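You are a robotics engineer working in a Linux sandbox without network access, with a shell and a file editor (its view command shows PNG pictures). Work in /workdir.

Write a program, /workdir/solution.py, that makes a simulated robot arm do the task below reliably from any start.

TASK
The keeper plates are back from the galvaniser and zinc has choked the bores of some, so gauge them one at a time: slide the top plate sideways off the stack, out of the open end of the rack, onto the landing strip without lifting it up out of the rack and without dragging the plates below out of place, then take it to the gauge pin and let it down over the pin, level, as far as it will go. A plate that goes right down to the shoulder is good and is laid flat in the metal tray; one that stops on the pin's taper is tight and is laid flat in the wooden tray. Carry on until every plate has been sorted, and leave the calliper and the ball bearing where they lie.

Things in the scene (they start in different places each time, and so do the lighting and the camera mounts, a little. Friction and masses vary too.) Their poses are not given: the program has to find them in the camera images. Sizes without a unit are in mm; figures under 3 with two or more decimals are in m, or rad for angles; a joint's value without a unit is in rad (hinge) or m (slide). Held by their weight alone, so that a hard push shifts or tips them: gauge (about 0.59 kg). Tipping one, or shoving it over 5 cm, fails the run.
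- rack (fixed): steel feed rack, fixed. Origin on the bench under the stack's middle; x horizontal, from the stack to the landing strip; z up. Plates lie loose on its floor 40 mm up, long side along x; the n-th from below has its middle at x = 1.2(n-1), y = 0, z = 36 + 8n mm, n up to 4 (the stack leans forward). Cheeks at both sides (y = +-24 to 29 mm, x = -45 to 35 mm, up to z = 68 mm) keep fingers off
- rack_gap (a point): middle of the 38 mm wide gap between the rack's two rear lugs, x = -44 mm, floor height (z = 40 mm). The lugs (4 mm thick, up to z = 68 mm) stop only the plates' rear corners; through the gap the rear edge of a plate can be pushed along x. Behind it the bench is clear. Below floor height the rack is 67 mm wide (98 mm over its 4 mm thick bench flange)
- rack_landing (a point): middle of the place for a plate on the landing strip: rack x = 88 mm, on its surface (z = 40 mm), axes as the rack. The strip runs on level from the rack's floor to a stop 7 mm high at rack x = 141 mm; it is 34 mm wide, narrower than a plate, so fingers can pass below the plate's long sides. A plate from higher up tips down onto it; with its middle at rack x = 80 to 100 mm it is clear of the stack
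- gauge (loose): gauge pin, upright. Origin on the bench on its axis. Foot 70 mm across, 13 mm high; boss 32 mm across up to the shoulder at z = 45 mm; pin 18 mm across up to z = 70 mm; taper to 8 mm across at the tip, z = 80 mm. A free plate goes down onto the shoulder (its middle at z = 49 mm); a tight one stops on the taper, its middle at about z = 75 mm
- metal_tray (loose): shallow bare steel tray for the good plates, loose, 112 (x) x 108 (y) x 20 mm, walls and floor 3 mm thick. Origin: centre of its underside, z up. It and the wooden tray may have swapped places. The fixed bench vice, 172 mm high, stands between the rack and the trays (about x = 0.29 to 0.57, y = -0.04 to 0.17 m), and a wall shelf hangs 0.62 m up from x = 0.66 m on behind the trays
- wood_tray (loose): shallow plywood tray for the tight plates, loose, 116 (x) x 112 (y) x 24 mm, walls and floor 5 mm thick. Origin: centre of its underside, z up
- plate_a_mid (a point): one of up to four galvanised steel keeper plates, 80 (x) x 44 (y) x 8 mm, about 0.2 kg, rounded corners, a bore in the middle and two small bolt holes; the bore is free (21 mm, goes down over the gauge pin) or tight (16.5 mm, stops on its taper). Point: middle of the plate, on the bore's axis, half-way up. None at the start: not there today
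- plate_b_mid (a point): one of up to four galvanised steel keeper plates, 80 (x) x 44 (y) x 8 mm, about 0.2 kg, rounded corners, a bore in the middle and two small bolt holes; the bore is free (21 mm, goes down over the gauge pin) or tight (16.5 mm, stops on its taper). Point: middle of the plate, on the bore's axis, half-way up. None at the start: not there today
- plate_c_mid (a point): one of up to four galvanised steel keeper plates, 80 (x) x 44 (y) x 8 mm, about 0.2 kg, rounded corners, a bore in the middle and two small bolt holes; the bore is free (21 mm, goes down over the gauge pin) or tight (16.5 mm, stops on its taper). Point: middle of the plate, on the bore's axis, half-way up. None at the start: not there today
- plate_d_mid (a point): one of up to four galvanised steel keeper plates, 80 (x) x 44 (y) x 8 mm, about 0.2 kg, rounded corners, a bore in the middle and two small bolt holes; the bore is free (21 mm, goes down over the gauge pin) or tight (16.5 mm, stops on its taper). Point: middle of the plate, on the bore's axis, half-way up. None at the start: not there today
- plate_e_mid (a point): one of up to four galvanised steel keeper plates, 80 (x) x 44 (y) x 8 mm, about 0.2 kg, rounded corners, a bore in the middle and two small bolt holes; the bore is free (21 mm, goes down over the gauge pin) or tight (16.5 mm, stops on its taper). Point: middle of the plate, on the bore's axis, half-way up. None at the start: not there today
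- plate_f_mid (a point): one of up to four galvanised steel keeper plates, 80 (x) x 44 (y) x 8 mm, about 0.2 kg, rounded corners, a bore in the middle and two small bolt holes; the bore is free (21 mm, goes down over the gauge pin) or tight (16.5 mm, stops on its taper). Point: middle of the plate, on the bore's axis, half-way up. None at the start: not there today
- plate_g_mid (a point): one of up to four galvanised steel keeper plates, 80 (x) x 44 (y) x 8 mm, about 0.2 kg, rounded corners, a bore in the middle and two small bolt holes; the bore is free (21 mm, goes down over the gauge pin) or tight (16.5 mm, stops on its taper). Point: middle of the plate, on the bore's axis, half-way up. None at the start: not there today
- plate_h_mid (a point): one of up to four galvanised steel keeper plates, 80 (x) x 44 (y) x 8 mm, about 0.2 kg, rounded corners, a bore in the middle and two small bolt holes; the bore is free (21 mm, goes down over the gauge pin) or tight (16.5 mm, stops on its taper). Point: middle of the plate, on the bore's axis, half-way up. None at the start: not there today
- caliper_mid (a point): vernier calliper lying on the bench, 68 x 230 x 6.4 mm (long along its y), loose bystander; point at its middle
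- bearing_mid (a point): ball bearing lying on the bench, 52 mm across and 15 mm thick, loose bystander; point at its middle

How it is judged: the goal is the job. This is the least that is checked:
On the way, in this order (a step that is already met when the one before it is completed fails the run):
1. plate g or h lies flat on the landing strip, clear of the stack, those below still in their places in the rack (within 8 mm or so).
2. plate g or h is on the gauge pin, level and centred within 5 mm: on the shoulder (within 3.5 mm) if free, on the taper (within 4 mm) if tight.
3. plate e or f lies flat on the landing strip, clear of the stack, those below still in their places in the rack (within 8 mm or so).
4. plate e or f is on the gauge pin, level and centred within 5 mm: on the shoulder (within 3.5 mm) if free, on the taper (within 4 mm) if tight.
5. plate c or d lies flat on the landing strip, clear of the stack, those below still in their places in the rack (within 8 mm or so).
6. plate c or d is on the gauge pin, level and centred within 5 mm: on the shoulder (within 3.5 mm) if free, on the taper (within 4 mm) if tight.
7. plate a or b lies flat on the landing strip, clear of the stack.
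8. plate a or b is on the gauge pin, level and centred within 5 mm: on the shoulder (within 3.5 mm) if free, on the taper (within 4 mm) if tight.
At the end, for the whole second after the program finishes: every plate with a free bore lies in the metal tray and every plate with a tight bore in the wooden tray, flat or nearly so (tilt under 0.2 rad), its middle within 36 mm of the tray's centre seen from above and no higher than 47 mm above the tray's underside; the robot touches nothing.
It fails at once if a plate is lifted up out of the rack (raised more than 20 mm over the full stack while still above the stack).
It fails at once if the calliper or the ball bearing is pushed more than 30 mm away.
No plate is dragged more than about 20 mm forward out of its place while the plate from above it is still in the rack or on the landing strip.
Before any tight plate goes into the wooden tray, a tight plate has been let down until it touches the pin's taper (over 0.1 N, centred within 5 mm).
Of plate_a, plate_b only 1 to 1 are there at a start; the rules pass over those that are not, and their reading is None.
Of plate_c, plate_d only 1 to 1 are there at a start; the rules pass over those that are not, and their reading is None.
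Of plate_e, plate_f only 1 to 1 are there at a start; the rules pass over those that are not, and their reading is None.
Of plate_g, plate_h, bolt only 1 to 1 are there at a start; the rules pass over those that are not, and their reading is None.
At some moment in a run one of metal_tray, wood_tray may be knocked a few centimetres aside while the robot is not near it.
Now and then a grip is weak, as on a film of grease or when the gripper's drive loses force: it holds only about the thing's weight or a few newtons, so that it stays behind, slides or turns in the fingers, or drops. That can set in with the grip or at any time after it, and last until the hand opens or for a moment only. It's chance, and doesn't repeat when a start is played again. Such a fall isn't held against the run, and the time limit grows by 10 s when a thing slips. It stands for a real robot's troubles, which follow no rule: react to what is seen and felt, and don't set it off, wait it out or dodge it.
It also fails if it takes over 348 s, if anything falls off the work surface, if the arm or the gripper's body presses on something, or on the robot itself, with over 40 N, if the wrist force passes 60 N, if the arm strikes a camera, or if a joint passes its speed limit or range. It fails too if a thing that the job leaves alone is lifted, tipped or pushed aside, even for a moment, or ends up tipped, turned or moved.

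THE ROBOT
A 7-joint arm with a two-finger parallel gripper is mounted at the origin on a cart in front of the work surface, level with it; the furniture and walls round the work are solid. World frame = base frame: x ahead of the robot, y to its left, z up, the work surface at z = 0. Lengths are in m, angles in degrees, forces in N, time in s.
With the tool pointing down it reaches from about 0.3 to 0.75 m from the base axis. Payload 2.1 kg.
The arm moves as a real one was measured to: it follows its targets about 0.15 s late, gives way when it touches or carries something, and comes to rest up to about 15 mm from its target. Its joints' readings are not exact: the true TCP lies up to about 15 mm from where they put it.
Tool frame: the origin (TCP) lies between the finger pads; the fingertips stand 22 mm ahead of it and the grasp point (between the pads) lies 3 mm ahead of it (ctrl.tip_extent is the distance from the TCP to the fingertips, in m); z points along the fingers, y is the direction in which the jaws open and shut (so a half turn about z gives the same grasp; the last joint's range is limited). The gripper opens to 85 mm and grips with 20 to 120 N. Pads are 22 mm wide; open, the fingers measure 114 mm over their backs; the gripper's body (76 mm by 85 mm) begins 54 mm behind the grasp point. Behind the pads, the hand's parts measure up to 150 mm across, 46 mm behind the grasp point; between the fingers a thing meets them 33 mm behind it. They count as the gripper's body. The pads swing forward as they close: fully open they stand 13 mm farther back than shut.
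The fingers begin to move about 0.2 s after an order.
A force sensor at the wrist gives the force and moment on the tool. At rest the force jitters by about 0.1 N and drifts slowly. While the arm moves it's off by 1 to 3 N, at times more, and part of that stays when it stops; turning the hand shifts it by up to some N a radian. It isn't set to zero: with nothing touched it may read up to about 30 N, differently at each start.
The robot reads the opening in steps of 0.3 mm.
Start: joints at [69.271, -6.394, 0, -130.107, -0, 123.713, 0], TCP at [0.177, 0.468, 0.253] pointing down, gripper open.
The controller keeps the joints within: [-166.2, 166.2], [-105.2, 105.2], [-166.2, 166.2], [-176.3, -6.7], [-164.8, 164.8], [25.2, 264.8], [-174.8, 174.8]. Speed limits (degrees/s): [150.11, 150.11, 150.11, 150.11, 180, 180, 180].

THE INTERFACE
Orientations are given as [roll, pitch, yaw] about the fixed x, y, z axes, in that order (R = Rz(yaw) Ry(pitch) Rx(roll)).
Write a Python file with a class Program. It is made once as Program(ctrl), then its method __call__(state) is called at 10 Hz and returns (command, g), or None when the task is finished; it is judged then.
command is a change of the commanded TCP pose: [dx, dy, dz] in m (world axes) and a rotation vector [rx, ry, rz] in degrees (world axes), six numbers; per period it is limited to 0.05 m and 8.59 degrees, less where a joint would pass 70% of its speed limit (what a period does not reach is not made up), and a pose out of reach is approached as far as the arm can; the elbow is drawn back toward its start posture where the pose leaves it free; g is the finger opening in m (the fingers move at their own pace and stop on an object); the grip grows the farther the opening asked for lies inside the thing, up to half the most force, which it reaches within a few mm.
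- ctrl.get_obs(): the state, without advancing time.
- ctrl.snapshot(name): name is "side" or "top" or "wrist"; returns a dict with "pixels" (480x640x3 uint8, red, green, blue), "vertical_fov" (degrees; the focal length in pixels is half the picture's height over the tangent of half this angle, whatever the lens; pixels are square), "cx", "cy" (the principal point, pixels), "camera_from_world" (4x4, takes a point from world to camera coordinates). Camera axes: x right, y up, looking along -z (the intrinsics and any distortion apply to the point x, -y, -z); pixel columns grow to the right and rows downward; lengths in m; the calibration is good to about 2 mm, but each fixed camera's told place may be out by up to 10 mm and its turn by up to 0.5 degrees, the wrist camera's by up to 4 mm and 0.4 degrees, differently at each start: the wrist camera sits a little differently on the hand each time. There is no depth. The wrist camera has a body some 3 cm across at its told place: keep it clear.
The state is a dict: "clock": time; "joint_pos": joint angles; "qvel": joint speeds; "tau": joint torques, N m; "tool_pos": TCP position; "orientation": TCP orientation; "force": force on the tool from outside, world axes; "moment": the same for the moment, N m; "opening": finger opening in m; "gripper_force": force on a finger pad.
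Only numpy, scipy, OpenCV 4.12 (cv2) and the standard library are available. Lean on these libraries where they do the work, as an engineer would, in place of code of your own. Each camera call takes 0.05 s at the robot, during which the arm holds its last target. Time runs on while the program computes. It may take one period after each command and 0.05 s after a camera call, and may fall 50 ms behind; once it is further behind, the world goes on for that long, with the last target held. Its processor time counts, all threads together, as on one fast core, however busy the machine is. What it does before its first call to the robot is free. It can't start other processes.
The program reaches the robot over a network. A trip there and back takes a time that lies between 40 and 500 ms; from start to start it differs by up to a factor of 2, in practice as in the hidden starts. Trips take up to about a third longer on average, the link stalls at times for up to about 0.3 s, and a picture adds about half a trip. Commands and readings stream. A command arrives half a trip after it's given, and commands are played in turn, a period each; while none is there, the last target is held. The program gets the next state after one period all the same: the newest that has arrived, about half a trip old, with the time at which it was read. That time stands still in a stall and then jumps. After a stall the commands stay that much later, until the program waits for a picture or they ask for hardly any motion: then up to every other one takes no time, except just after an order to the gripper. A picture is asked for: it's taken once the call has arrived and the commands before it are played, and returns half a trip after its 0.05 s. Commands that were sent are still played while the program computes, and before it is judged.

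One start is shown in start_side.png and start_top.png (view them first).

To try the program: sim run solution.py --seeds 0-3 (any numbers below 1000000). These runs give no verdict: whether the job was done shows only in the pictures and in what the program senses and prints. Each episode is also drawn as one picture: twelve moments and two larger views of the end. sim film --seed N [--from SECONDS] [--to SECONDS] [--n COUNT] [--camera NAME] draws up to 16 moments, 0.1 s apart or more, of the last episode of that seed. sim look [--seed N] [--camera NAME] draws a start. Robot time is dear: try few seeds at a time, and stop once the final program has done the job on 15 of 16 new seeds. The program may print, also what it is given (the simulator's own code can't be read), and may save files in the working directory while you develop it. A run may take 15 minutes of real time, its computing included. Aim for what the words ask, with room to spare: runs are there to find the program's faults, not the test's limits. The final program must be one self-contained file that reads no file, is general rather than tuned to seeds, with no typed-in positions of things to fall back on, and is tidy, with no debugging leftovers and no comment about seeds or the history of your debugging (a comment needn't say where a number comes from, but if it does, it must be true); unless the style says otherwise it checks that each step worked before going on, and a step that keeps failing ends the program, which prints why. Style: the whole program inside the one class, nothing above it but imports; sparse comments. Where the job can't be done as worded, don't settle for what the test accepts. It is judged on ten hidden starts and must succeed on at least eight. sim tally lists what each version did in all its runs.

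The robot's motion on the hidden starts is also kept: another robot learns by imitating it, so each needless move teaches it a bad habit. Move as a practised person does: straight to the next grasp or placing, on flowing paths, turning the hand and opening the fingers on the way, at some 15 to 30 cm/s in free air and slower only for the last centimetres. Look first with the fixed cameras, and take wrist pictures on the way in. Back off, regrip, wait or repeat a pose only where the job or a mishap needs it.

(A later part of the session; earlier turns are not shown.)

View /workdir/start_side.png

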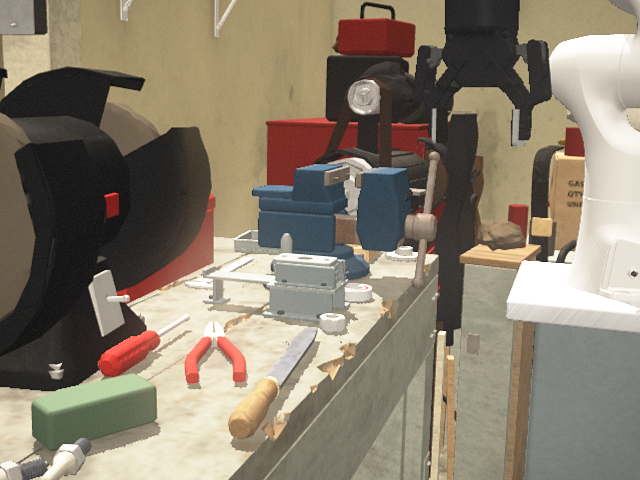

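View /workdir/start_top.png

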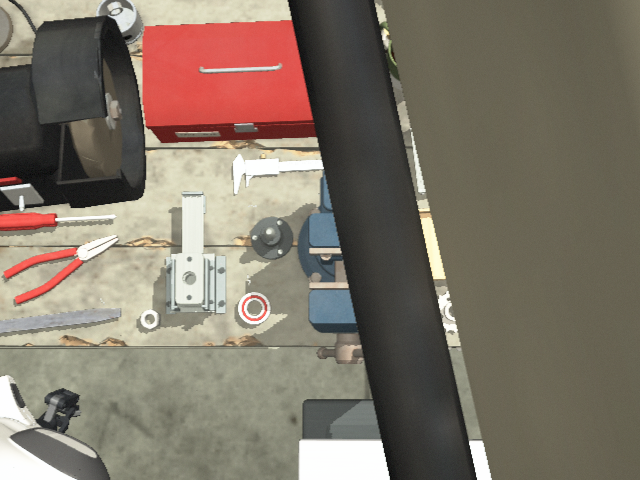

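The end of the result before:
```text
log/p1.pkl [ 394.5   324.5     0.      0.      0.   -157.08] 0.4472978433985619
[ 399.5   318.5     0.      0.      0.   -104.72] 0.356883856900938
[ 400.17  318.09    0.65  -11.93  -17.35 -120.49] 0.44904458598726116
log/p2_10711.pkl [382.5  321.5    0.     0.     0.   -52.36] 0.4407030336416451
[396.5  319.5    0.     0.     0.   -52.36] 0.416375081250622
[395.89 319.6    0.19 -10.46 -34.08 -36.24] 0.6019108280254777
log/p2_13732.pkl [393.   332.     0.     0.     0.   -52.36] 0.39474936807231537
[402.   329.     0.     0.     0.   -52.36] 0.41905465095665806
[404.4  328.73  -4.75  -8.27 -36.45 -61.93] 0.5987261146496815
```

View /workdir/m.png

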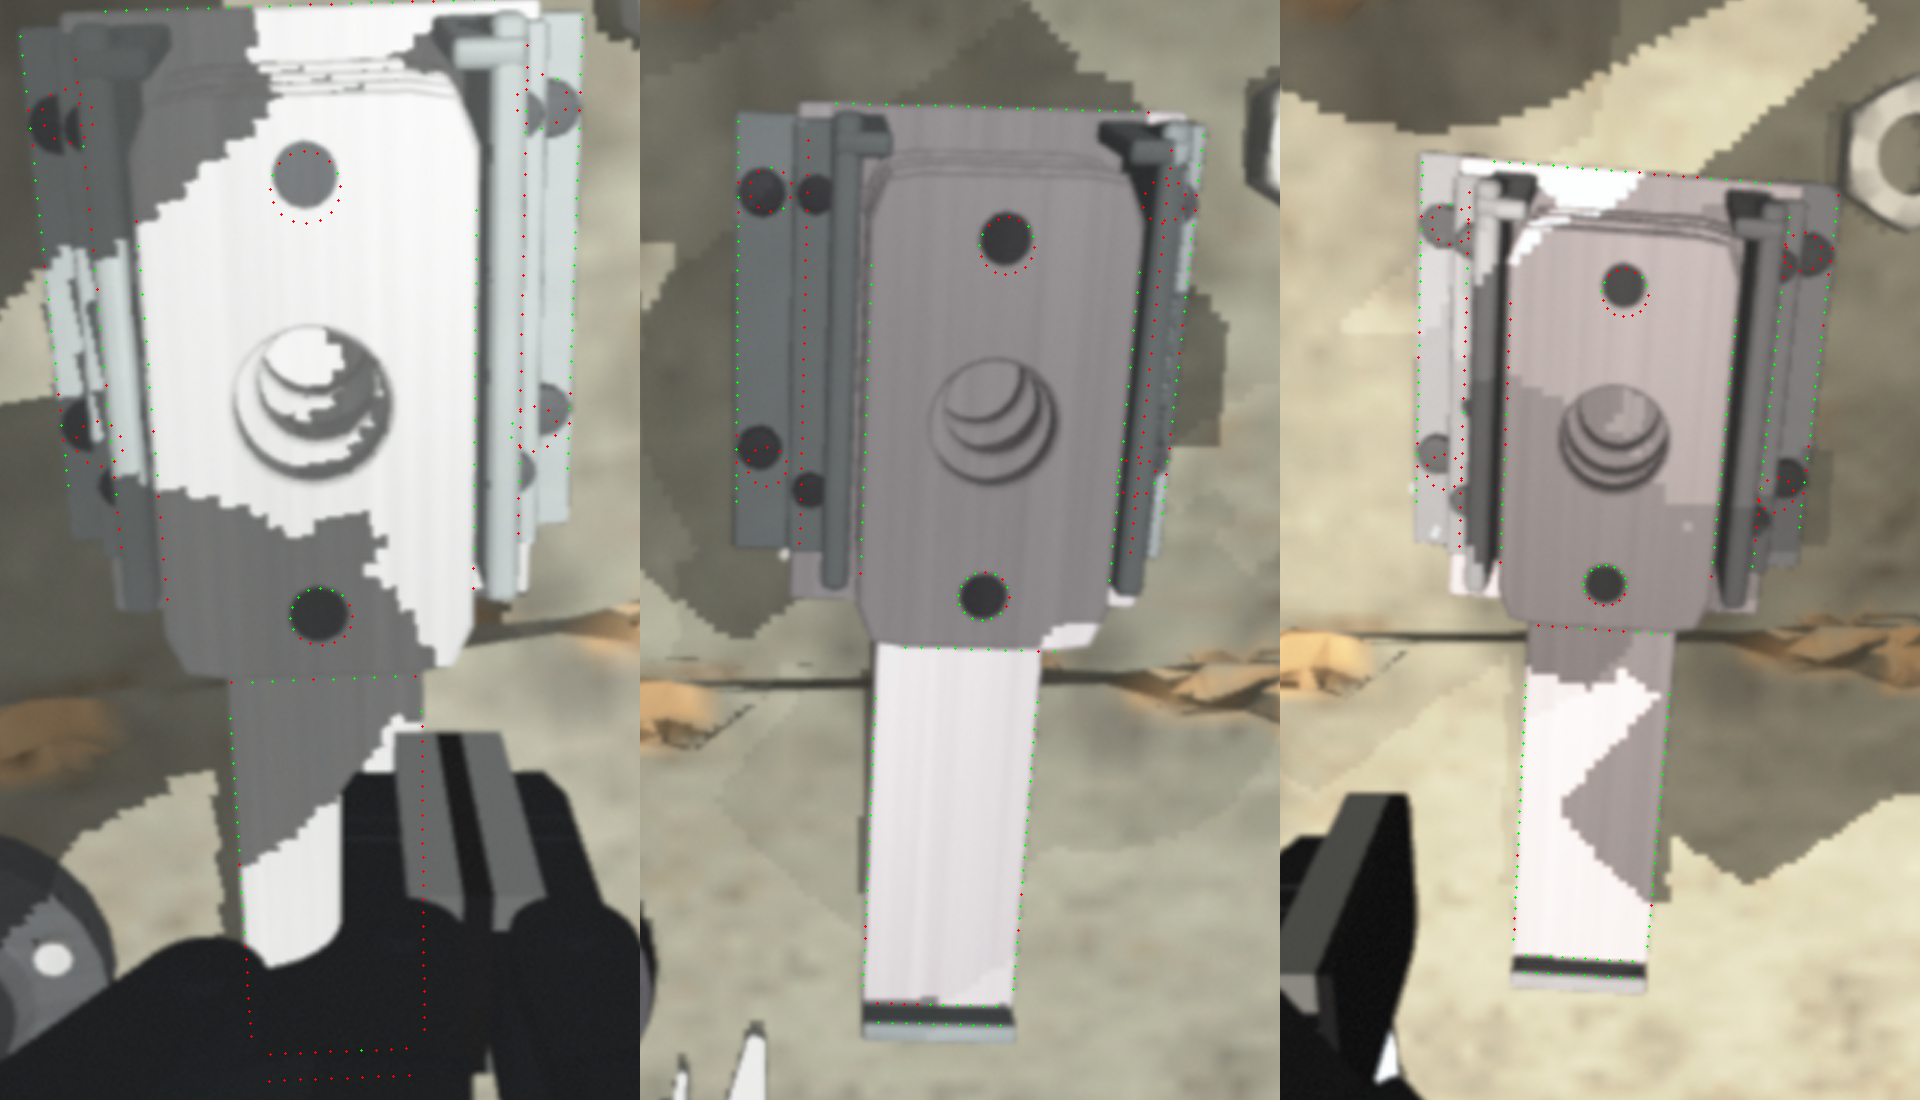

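```bash
cd /workdir; cat > v2.py <<'E'
from v1 import *
import v1
a=np.array([31,4.2,22,40,17,141,-50,49,-35,22,42.5,5,4.5,36,0,0.])
base=rack(4,a); names=list(base); lab=np.concatenate([[k]*len(base[k]) for k in names])
V=[]
for f,n,x0 in (('log/p1.pkl',4,[.4,.318,0,0,0,-.12]),('log/p2_10711.pkl',4,[.396,.32,0,0,0,-.04]),('log/p2_13732.pkl',3,[.403,.329,0,0,0,-.06])):
    L,P=pickle.load(open(f,'rb'));M=np.vstack(list(rack(n,a).values()))
    W=[p[1] for p in P if p[0]=='wrist'][1:]
    for w in (W[0:1]+W[2:4] if 'p1' in f else W):
        v=mkview(w);x,s=search(v,M,0,(x0[0]-.01,x0[0]+.01,x0[1]-.01,x0[1]+.01),[x0[5]],.001)
        x,h=fit(v,M,x,[.01,.01,.01,.02,.02,.05]);V.append([v,n,x,f,h.mean()])
sa=np.array([1,1,1,.1,.02,.05,2,.05,3,3,3,2,1,2,.05,1e-6]);a0=a.copy()
from scipy.sparse import lil_matrix
for it in range(5):
    Ms={n:np.vstack(list(rack(n,a).values())) for n in (3,4)}
    for u in V: u[0].k=a[14]
    ms=[match(v,pose(x),Ms[n],3 if it<2 else 2) for v,n,x,f,_ in V]
    def res(z,split=False):
        Ms={n:np.vstack(list(rack(n,z[:16]).values())) for n in (3,4)};r=[]
        for i,((v,n,x,f,_),(ok,uv,nn)) in enumerate(zip(V,ms)):
            v.k=z[14];r.append(((proj(v,pose(z[16+6*i:22+6*i]/1e3),Ms[n][:,:3])-uv)*nn).sum(1)*ok)
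        return np.array(r) if split else np.r_[np.ravel(r),(z[:16]-a0)/sa*.3]
    z=np.r_[a,np.ravel([u[2] for u in V])*1e3];N=len(lab)
    for gn in range(3):
        r=res(z);J=np.zeros((len(r),len(z)))
        for k in range(16): J[:,k]=(res(z+1e-4*np.eye(len(z))[k])-r)/1e-4
        for k in range(6):
            dz=np.zeros(len(z));dz[16+k::6]=1e-3;c=(res(z+dz)-r)/1e-3
            for i in range(len(V)): J[i*N:(i+1)*N,16+6*i+k]=c[i*N:(i+1)*N]
        w=1/(1+(r/.4)**2);w[-16:]=1;z=z-np.linalg.solve((J.T*w)@J+1e-6*np.eye(len(z)),(J.T*w)@r)
    a=z[:16]
    for i,u in enumerate(V): u[2]=z[16+6*i:22+6*i]/1e3
np.set_printoptions(precision=3);print(a);np.set_printoptions(precision=1)
r=res(z,True)
for k in names: q=r[:,lab==k];print(k,'found %.2f'%(q!=0).mean(),'med %.2f'%np.median(abs(q[q!=0])))
for u in V:
    C=np.linalg.inv(u[0].T)[:3,3];print(u[3][4:12],(pose(u[2])@[-.04,0,.068,1])[:3]*1e3,np.degrees(u[2][3:]),'cam',C*1e3)
np.save('log/a.npy',a)
E
python3 v2.py
```

```text
[ 30.5     4.1    22.145  40.36   16.769 141.233 -49.029  48.836 -33.545  20.747  43.447   7.611   4.936  36.563   0.011   0.   ]
holes found 0.91 med 0.19
pside found 0.98 med 0.25
pfront found 0.88 med 0.59
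strip found 0.87 med 0.24
stop found 0.75 med 0.16
rear found 0.78 med 0.16
flange found 0.80 med 0.31
bolts found 0.66 med 0.26
floor found 0.80 med 0.66
p1.pkl [360.  325.3  69.7] [-0.5 -0.2 -6.8] cam [283.  329.7 279.2]
p1.pkl [358.4 323.9  67.6] [-0.6 -1.7 -6.9] cam [358.5 327.  236.3]
p1.pkl [357.6 322.5  67.1] [-0.7 -1.7 -6.8] cam [398.6 314.9 230.2]
p2_10711 [354.3 322.5  69. ] [-0.3 -1.5 -1.9] cam [314.5 318.2 288.3]
p2_10711 [353.  321.6  67.3] [-0.6 -1.9 -2. ] cam [353.8 295.4 281.3]
p2_10711 [355.1 320.9  68.2] [-0.4 -1.7 -2. ] cam [335.6 338.4 300.7]
p2_10711 [353.5 321.9  67.6] [-0.4 -1.6 -1.9] cam [338.  296.9 285.2]
p2_10711 [352.2 322.   68. ] [-0.4 -1.7 -1.8] cam [356.3 306.4 251.1]
p2_10711 [353.  322.2  68.7] [-0.2 -1.6 -1.9] cam [340.2 308.2 262.8]
p2_10711 [353.6 321.4  67.5] [-0.4 -1.9 -2. ] cam [351.  302.1 299.5]
p2_10711 [353.3 321.8  68. ] [-0.3 -1.7 -1.9] cam [346.2 305.7 272.9]
p2_10711 [354.  320.3  67.5] [-0.4 -1.9 -2. ] cam [362.9 308.1 302.3]
p2_10711 [353.3 322.8  68.6] [-0.3 -1.5 -1.9] cam [325.7 304.  266.2]
p2_10711 [353.7 322.   69. ] [-0.3 -1.5 -1.9] cam [337.  332.7 259.3]
p2_10711 [352.9 323.3  68.9] [-0.2 -1.3 -1.7] cam [314.8 293.5 259.9]
p2_10711 [352.5 319.1  64.5] [-0.7 -2.9 -2.2] cam [425.8 274.3 312. ]
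p2_10711 [353.  321.5  67. ] [-0.5 -1.9 -2.2] cam [353.3 279.2 293.1]
p2_10711 [353.  323.3  68.8] [-0.3 -1.5 -1.9] cam [328.5 297.2 262.8]
p2_13732 [360.9 333.3  62.7] [-0.3 -1.9 -3.5] cam [314.5 318.2 288.3]
p2_13732 [361.1 331.7  62.6] [-0.3 -2.1 -3.5] cam [343.1 334.1 303.4]
p2_13732 [360.  333.3  63.5] [-0.2 -1.9 -3.5] cam [332.9 324.8 249.6]
p2_13732 [361.3 330.   62.9] [-0.3 -0.8 -3.5] cam [414.3 293.  299. ]
p2_13732 [359.9 330.8  61.1] [-0.5 -2.6 -3.5] cam [392.6 326.8 292.5]
p2_13732 [358.  331.6  59.2] [-1.7 -3.1 -3.6] cam [404.7 278.8 279.3]
p2_13732 [360.6 331.9  60.6] [-0.6 -2.4 -3.6] cam [360.3 309.4 313.9]
p2_13732 [360.2 331.2  61.1] [-0.5 -2.6 -3.7] cam [370.  304.6 316.9]
p2_13732 [360.8 329.8  62.2] [-0.4 -2.4 -3.5] cam [378.5 334.7 319.7]
p2_13732 [360.7 329.8  62.4] [-0.4 -2.1 -3.6] cam [399.1 332.6 304.3]
p2_13732 [360.3 329.7  60.3] [-0.3 -3.  -3.4] cam [410.5 346.4 305.8]
p2_13732 [361.  329.4  61.9] [-0.4 -1.8 -3.6] cam [420.5 318.7 305. ]
p2_13732 [359.3 332.3  62.1] [-1.4 -2.2 -3.5] cam [346.4 282.1 280.1]
p2_13732 [360.5 330.9  62.3] [-0.4 -2.3 -3.5] cam [370.7 335.1 300.6]
p2_13732 [361.  329.4  62.9] [-0.2 -1.7 -3.6] cam [404.5 308.  317. ]
```

```bash
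cd /workdir; cat > v3.py <<'E'
from v1 import *
from kin import fk
import sys
a=np.load('log/a.npy');a[14]=0
base=rack(4,a); names=list(base); lab=np.concatenate([[k]*len(base[k]) for k in names]);pl=np.isin(lab,['holes','pside','pfront'])
use=~np.isin(lab,['floor'])
def hand(q):
    p,R,_=fk(q);T=np.eye(4);T[:3,:3]=R;T[:3,3]=p;return T
V=[];S=[]
for si,(f,n,x0) in enumerate((('log/p2_10711.pkl',4,[.396,.32,0,0,0,-.04]),('log/p2_13732.pkl',3,[.403,.329,0,0,0,-.06]))):
    L,P=pickle.load(open(f,'rb'));M=np.vstack(list(rack(n,a).values()))
    for p in [p for p in P if p[0]=='wrist'][1:]:
        v=mkview(p[1]);x,s=search(v,M,0,(x0[0]-.01,x0[0]+.01,x0[1]-.01,x0[1]+.01),[x0[5]],.001)
        x,h=fit(v,M,x,[.01,.01,.01,.02,.02,.05]);q=np.radians(p[2]['joint_pos']);V.append([v,n,si,q,v.T.copy(),match(v,pose(x),M,3),v.f,v.c.copy()])
    S.append(np.r_[x0*np.array(1e3),np.zeros(6+7+3)])
# globals: a(16), df, dcx, dcy ; per seed: rack6, mount6, joints7, plate3
z0=np.r_[a,0,0,0,np.ravel(S)];z0[:16]=[30.5,4.1,22,40,17,141,-49,49,-33.5,21,43,7,5,36.5,0,0]
sig=np.r_[1,1,.5,.5,.5,.5,2,.5,3,3,3,2,1,2,.05,1e-6,.02,3,3,np.tile(np.r_[20,20,10,15,15,50,3,3,3,5,5,5,[6]*7,.5,.5,5],2)]
def setup(z,u):
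    v,n,si,q,T0,m,f,c=u;s=z[19+22*si:41+22*si]/1e3;v.k=z[14];v.f=f*(1+z[16]);v.c=c+z[17:19]
    v.T=pose(s[6:12])@T0@hand(q)@np.linalg.inv(hand(q+s[12:19]));return pose(s[:6])
def model(z,si):
    M=np.vstack(list(rack(4-si,z[:16]).values()));s=z[19+22*si:41+22*si]/1e3;M[pl,:3]+=np.c_[s[19]+0*M[pl,0],s[20]+s[21]*M[pl,0],0*M[pl,0]];return M
def res(z,split=False):
    Ms=[model(z,0),model(z,1)];r=[]
    for u in V:
        T=setup(z,u);ok,uv,nn=u[5];r.append(((proj(u[0],T,Ms[u[2]][:,:3])-uv)*nn).sum(1)*ok*use)
    return np.array(r) if split else np.r_[np.ravel(r),(z-z0)/sig]
z=z0.copy()
for it in range(12):
    r=res(z);J=np.array([(res(z+1e-3*sig*np.eye(len(z))[k])-r)/1e-3 for k in range(len(z))]).T
    w=1/(1+(r/(3 if it<3 else .4))**2);w[-len(z):]=1;z=z-sig*np.linalg.solve((J.T*w)@J,(J.T*w)@r)
    if it in(5,8):
        for u in V: T=setup(z,u);u[5]=match(u[0],T,model(z,u[2]),2)
np.set_printoptions(precision=3);print(z[:19]);np.set_printoptions(precision=1);print(z[19:].reshape(2,-1))
r=res(z,True)
for k in names[:-1]: q=r[:,lab==k];print(k,'found %.2f'%(q!=0).mean(),'med %.2f'%np.median(abs(q[q!=0])))
print([round(float(np.median(abs(q[q!=0]))),2) for q in r])
np.save('log/z.npy',z)
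E
python3 v3.py
```

```text
[ 30.043   4.03   21.771  39.376  16.544 141.08  -47.914  48.205 -32.255  21.728  43.044   6.345   4.95   36.5    -0.005   0.     -0.003   0.751   0.537]
[[385.4 323.7   0.7   4.   -0.2 -52.6   2.1  -0.2   2.5  -0.9   3.2   3.1  -0.3   3.7   5.5  -2.   26.2  -2.5   2.    0.1  -0.2   3.4]
 [393.8 335.   -0.    3.9  -0.6 -69.5   1.6   3.2  -0.4   0.8   1.3   0.4  -0.4   4.    9.7  -1.7  25.7  -1.3  -0.7  -0.3  -0.1   3.9]]
holes found 0.94 med 0.09
pside found 0.98 med 0.21
pfront found 0.91 med 0.65
strip found 0.87 med 0.18
stop found 0.78 med 0.20
rear found 0.78 med 0.14
flange found 0.77 med 0.29
bolts found 0.66 med 0.19
[0.14, 0.21, 0.18, 0.2, 0.16, 0.17, 0.11, 0.14, 0.17, 0.19, 0.24, 0.29, 0.19, 0.22, 0.25, 0.21, 0.19, 0.23, 0.16, 0.22, 0.13, 0.19, 0.2, 0.27, 0.28, 0.16, 0.22, 0.19, 0.25, 0.19]
```

```bash
cd /workdir; cat > v4.py <<'E'
from vis import *
from kin import fk
def hand(q):
    p,R,_=fk(q);T=np.eye(4);T[:3,:3]=R;T[:3,3]=p;return T
def tip(w): return 22-57.2+np.sqrt(57.49**2-(w/2-5.7)**2)
def pads(w,a):
    z=tip(w);h=w/2+a[0];F={}
    for s in(1,-1):
        F['tip%d'%s]=line((-a[1],s*(h+1),z),(-a[1],s*(h+6.5),z),0,.8)
        F['rub%d'%s]=line((-a[1],s*(h+a[2]),z-2),(-a[1],s*(h+a[2]+a[5]),z-34),-s)
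        F['out%d'%s]=line((-a[1],s*(h+a[3]),z-2),(-a[1],s*(h+a[3]+a[5]),z-34))
        F['in%d'%s]=line((-9,s*h,z),(9,s*h,z),-s,2)
        F['far%d'%s]=line((a[1],s*h,z-2),(a[1],s*(h+a[5]*.7),z-24),-s,2)
    return F
a=np.array([0,11,1.3,7.5,0,0]);out=[]
for f in ('log/p1.pkl','log/p2_10711.pkl','log/p2_13732.pkl'):
    L,P=pickle.load(open(f,'rb'));x=np.zeros(6)
    for i,p in enumerate([p for p in P if p[0]=='wrist'][:7]):
        v=mkview(p[1]);H=hand(np.radians(p[2]['joint_pos']));v.T=v.T@H;w=p[2]['opening']*1e3
        if w<10 or (i==6 and 'p1' in f): continue
        M=np.vstack(list(pads(w,a).values()))
        x,h=fit(v,M,np.zeros(6),[.003]*3+[.002]*3,(14,8,4,2,2));print(f,'%.1f'%w,x*1e3,'%.2f'%h.mean())
        if i==0: out.append(draw(v,[(x,M,h)],4)[1160:1760,640:2400])
cv2.imwrite('m.png',np.vstack(out))
E
python3 v4.py
```

View /workdir/m.png

```text
log/p1.pkl 85.4 [ 3.24 -2.36 -1.49 -0.02  0.07  0.02] 0.24
log/p1.pkl 85.1 [-0.05  0.55 -7.6  -0.07  0.24 -0.05] 0.25
log/p1.pkl 44.1 [ 3.   -1.62 -3.05 -0.43  0.07 -0.37] 0.32
log/p1.pkl 44.1 [ 1.16 -0.47 -7.09 -0.49  0.11 -0.41] 0.23
log/p2_10711.pkl 85.4 [ 1.13 -2.25 -4.14 -0.37  0.11 -0.63] 0.29
log/p2_10711.pkl 85.1 [-0.34 -1.79 -1.44 -0.01  0.08  0.14] 0.25
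log/p2_10711.pkl 85.1 [ -2.94   0.17 -10.27   0.5    0.26   0.99] 0.28
log/p2_10711.pkl 44.1 [ 0.96 -1.54 -4.44 -0.36  0.12 -0.39] 0.32
log/p2_10711.pkl 60.0 [-3.42  1.22 -1.73 -0.07  0.07  0.21] 0.20
log/p2_10711.pkl 85.1 [ 1.2  -2.25  4.86  0.06  0.02  0.3 ] 0.23
log/p2_13732.pkl 85.4 [ 1.96  0.64  6.68  0.3  -0.08  0.49] 0.26
log/p2_13732.pkl 85.1 [ 2.14  0.72  7.18 -0.2  -0.02 -0.2 ] 0.33
log/p2_13732.pkl 85.1 [-1.35 -1.79  0.77  0.23  0.03  0.33] 0.32
log/p2_13732.pkl 44.1 [-3.02 -1.47 -2.44 -0.03  0.05 -0.11] 0.33
log/p2_13732.pkl 60.0 [-1.9  -1.18 -0.3   0.26  0.    0.43] 0.33
log/p2_13732.pkl 85.1 [ 2.06  0.62  6.88  0.39 -0.04  0.72] 0.30
```

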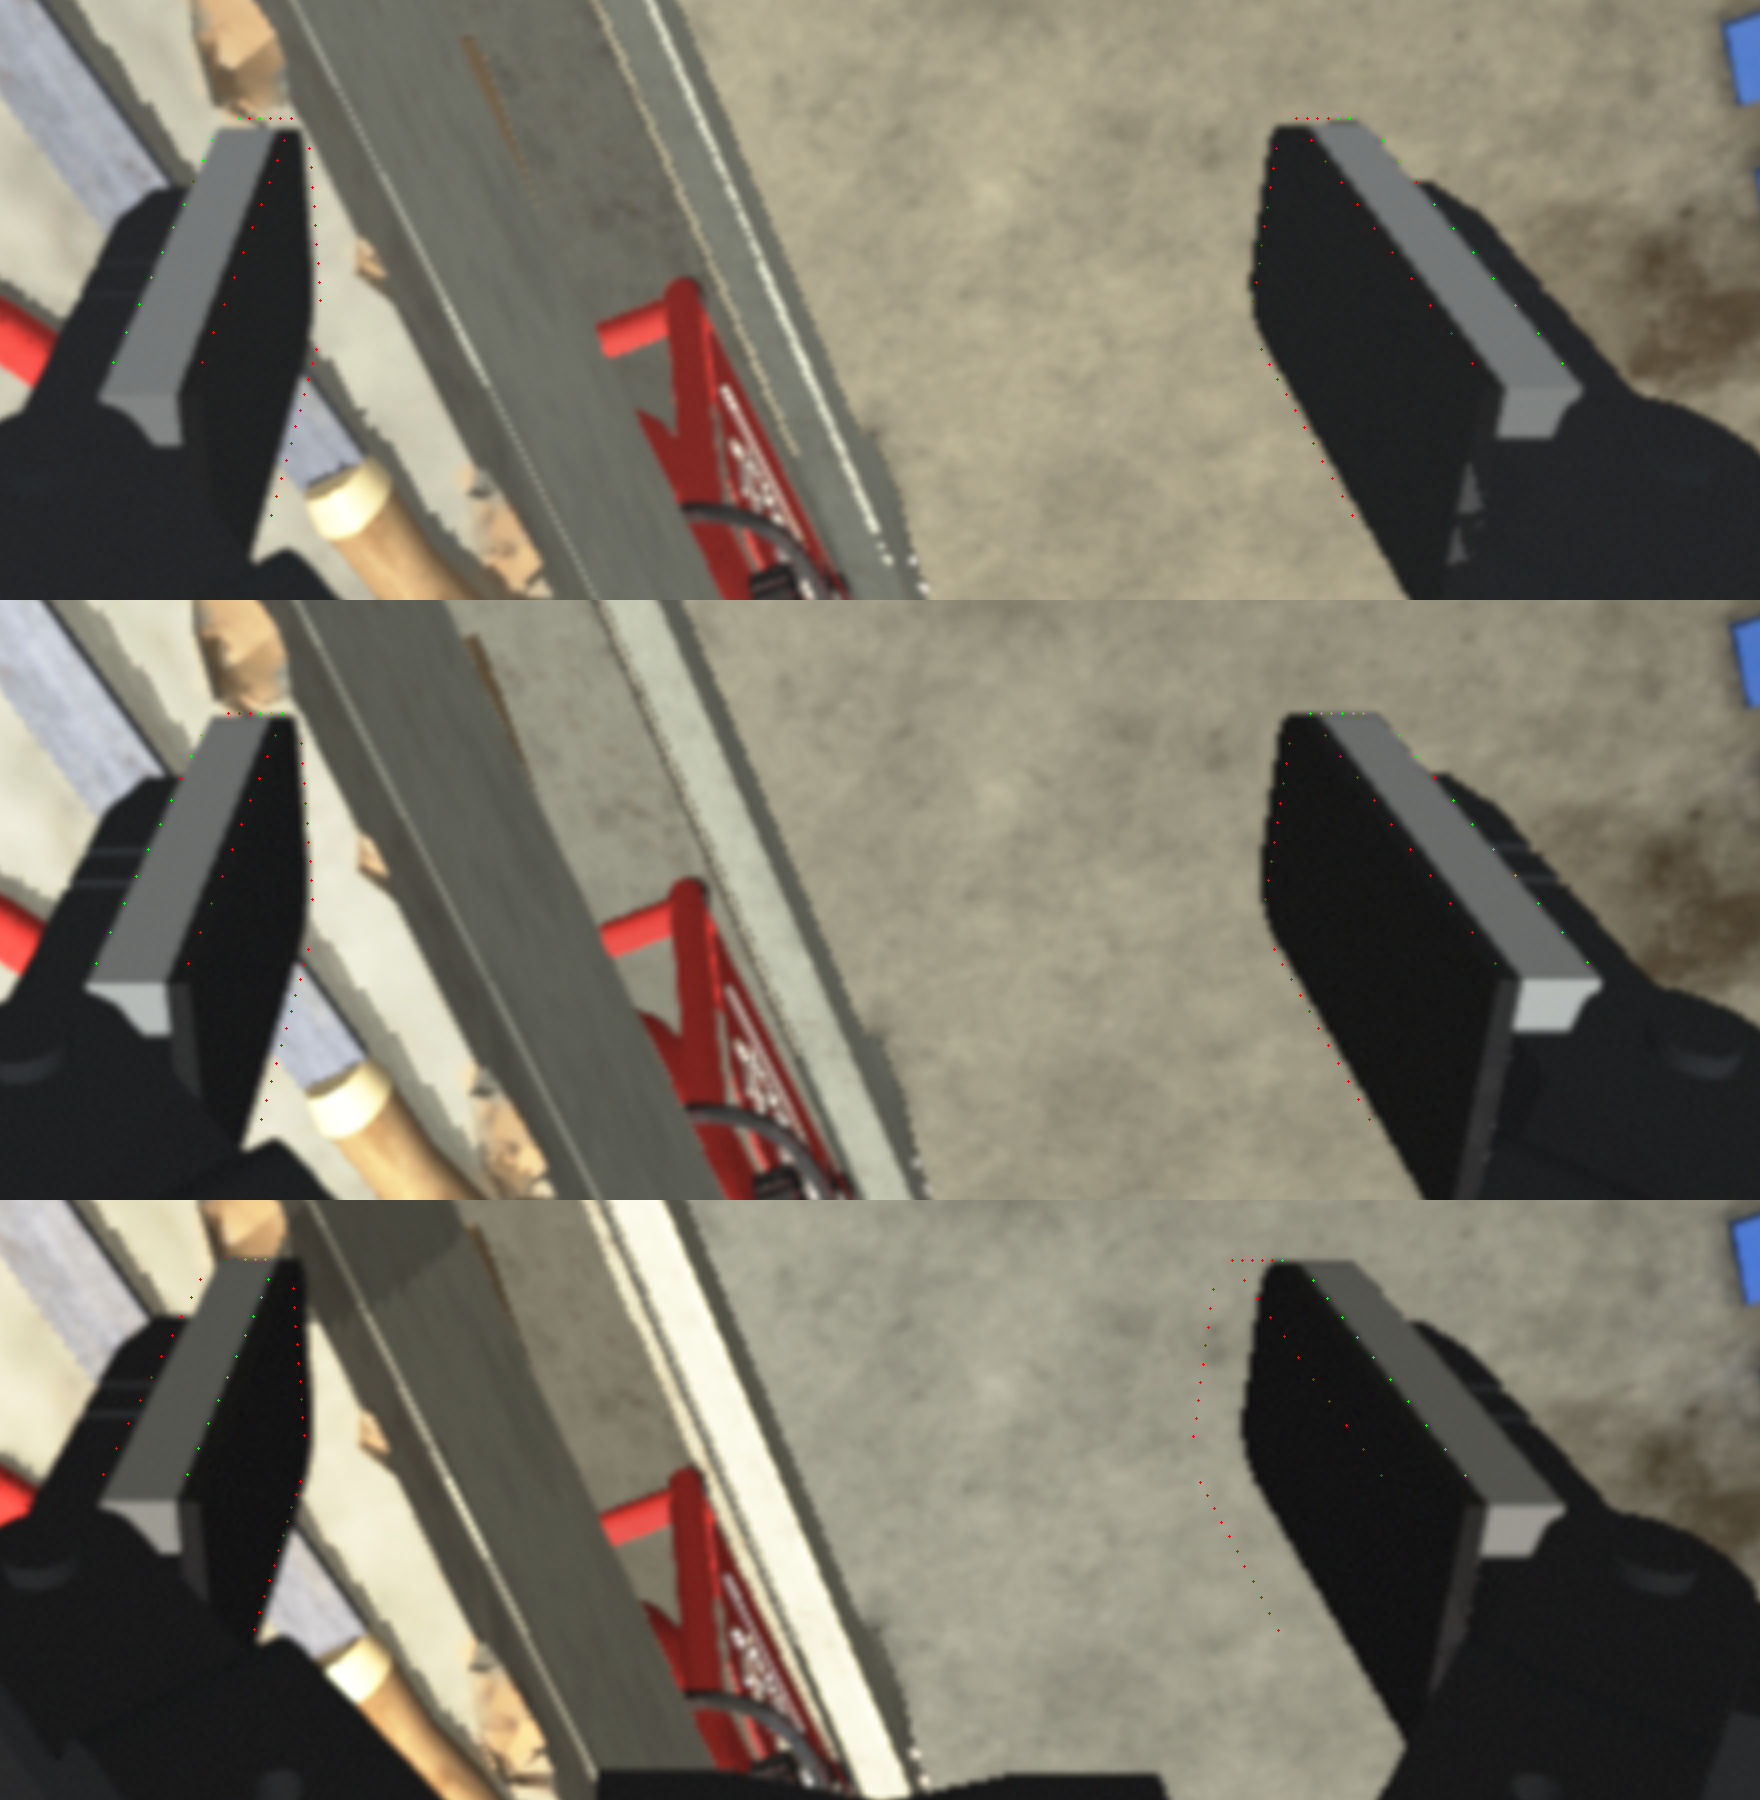

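```bash
cd /workdir; cat > v4.py <<'E'
from vis import *
from kin import fk
def hand(q):
    p,R,_=fk(q);T=np.eye(4);T[:3,:3]=R;T[:3,3]=p;return T
def tip(w): return 22-57.2+np.sqrt(57.49**2-(w/2-5.7)**2)
def pads(w,a):
    z=tip(w);h=w/2+a[0];F={}
    for s in(1,-1):
        F['tip%d'%s]=line((-a[1],s*(h+1),z),(-a[1],s*(h+6.5),z),-s*0,.8)
        F['rub%d'%s]=line((-a[1],s*(h+a[2]),z-2),(-a[1],s*(h+a[2]+a[5]),z-34),-s)
        F['out%d'%s]=line((-a[1],s*(h+a[3]),z-15),(-a[1],s*(h+a[3]+a[5]),z-34),s)
        F['in%d'%s]=line((-9,s*h,z-a[6]),(9,s*h,z-a[6]),s,2)
        F['far%d'%s]=line((a[4],s*h,z-2),(a[4],s*(h+a[5]*.7),z-24),s,2)
    return F
if __name__=='__main__':
  a=np.array([0,11,2.2,7.5,11,0,0]);out=[];V=[]
  for si,f in enumerate(('log/p1.pkl','log/p2_10711.pkl','log/p2_13732.pkl')):
    L,P=pickle.load(open(f,'rb'))
    for i,p in enumerate([p for p in P if p[0]=='wrist']):
        v=mkview(p[1]);H=hand(np.radians(p[2]['joint_pos']));v.T=v.T@H;w=p[2]['opening']*1e3
        if w<10 or (i==6 and 'p1' in f): continue
        M=np.vstack(list(pads(w,a).values()))
        x,h=fit(v,M[M[:,6]!=0],np.zeros(6),[.003]*3+[.002]*3,(20,10,5))
        x,h=fit(v,M,x,[.003]*3+[.002]*3,(3,2))
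        if i<6: print(f,'%.1f'%w,x*1e3,'%.2f'%h.mean())
        if h.mean()>.4: V.append((v,w,si,match(v,pose(x),M,2)))
  def res(z): return np.r_[np.concatenate([((proj(v,pose(z[7+6*si:13+6*si]/1e3),np.vstack(list(pads(w,z).values()))[:,:3])-uv)*n).sum(1)*ok for v,w,si,(ok,uv,n) in V]),(z-z0)/sig]
  z0=np.r_[a,np.zeros(18)];sig=np.r_[1,.3,1,1,1,1,1,np.tile([3,3,3,4,4,4],3)]
  o=least_squares(res,z0,loss='soft_l1',f_scale=.3);print(o.x[:7],o.x[7:].reshape(3,6),np.median(abs(o.fun[o.fun!=0])))
  for v,w,si,_ in V[::2]:
      x,h=fit(v,np.vstack(list(pads(w,o.x).values())),o.x[7+6*si:13+6*si]/1e3,[.003]*3+[0]*3,(3,2,2));print(si,'%.1f'%w,(pose(x)@[0,0,.02,1])[:3]*1e3,'%.2f'%h.mean())
E
python3 v4.py
```

```text
log/p1.pkl 85.4 [ 3.2  -2.18 -0.81 -4.13 -0.38 -2.08] 0.49
log/p1.pkl 85.1 [ 3.26 -2.22 -2.41 -3.96 -0.38 -2.04] 0.61
log/p1.pkl 44.1 [ 4.26 -2.3  -0.73 -2.98 -0.07 -0.09] 0.57
log/p1.pkl 44.1 [ 4.41 -2.33 -1.19 -2.9  -0.06  0.29] 0.51
log/p2_10711.pkl 85.4 [ 1.01 -2.06 -2.88 -3.53 -0.46 -1.65] 0.58
log/p2_10711.pkl 85.1 [ 1.14 -1.98 -2.74 -4.   -0.45 -2.26] 0.60
log/p2_10711.pkl 85.1 [ 1.12 -2.07 -3.64 -2.89 -0.32 -1.02] 0.51
log/p2_10711.pkl 44.1 [ 2.12 -2.21 -2.39 -2.57 -0.2  -0.23] 0.63
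log/p2_10711.pkl 60.0 [ 1.42 -2.2  -3.46 -2.76 -0.22 -0.79] 0.58
log/p2_13732.pkl 85.4 [-1.46 -1.7   1.2  -1.89 -0.34 -1.13] 0.57
log/p2_13732.pkl 85.1 [-1.35 -1.67  0.91 -1.26 -0.49 -0.55] 0.60
log/p2_13732.pkl 85.1 [-1.34 -1.7   1.16 -1.59 -0.38 -0.74] 0.60
log/p2_13732.pkl 44.1 [-0.51 -1.92  2.5  -2.16 -0.28  0.37] 0.63
log/p2_13732.pkl 60.0 [-1.08 -1.79  1.32 -2.13 -0.42  0.26] 0.69
[ 0.17 11.    1.39  6.56 10.98 -0.06 -3.53] [[ 2.27 -2.   -4.16 -4.8  10.93 -2.97]
 [ 0.07 -1.9  -5.89 -1.63  6.39 -2.54]
 [-2.5  -1.59 -1.31  0.51  4.59  1.84]] 0.11749270960714274
0 85.4 [ 2.43 -1.9  15.6 ] 0.93
0 44.1 [ 2.52 -1.88 15.9 ] 0.98
0 44.1 [ 2.46 -1.93 15.81] 0.99
1 85.4 [ 0.14 -1.88 13.95] 0.96
1 85.1 [ 0.23 -1.86 14.18] 0.92
1 60.0 [ 0.08 -1.92 14.  ] 0.98
1 44.1 [ 0.24 -1.89 14.04] 0.96
1 85.1 [ 0.22 -1.89 14.09] 0.95
1 60.0 [ 0.1  -1.87 13.91] 0.89
1 44.1 [ 0.24 -1.8  14.18] 0.99
2 85.1 [-2.34 -1.53 18.74] 0.98
2 44.1 [-2.33 -1.61 18.81] 0.96
2 85.1 [-2.4  -1.61 18.75] 0.96
2 60.0 [-2.48 -1.57 18.53] 0.98
2 44.1 [-2.45 -1.65 18.63] 0.96
2 85.1 [-2.39 -1.62 18.71] 0.92
```

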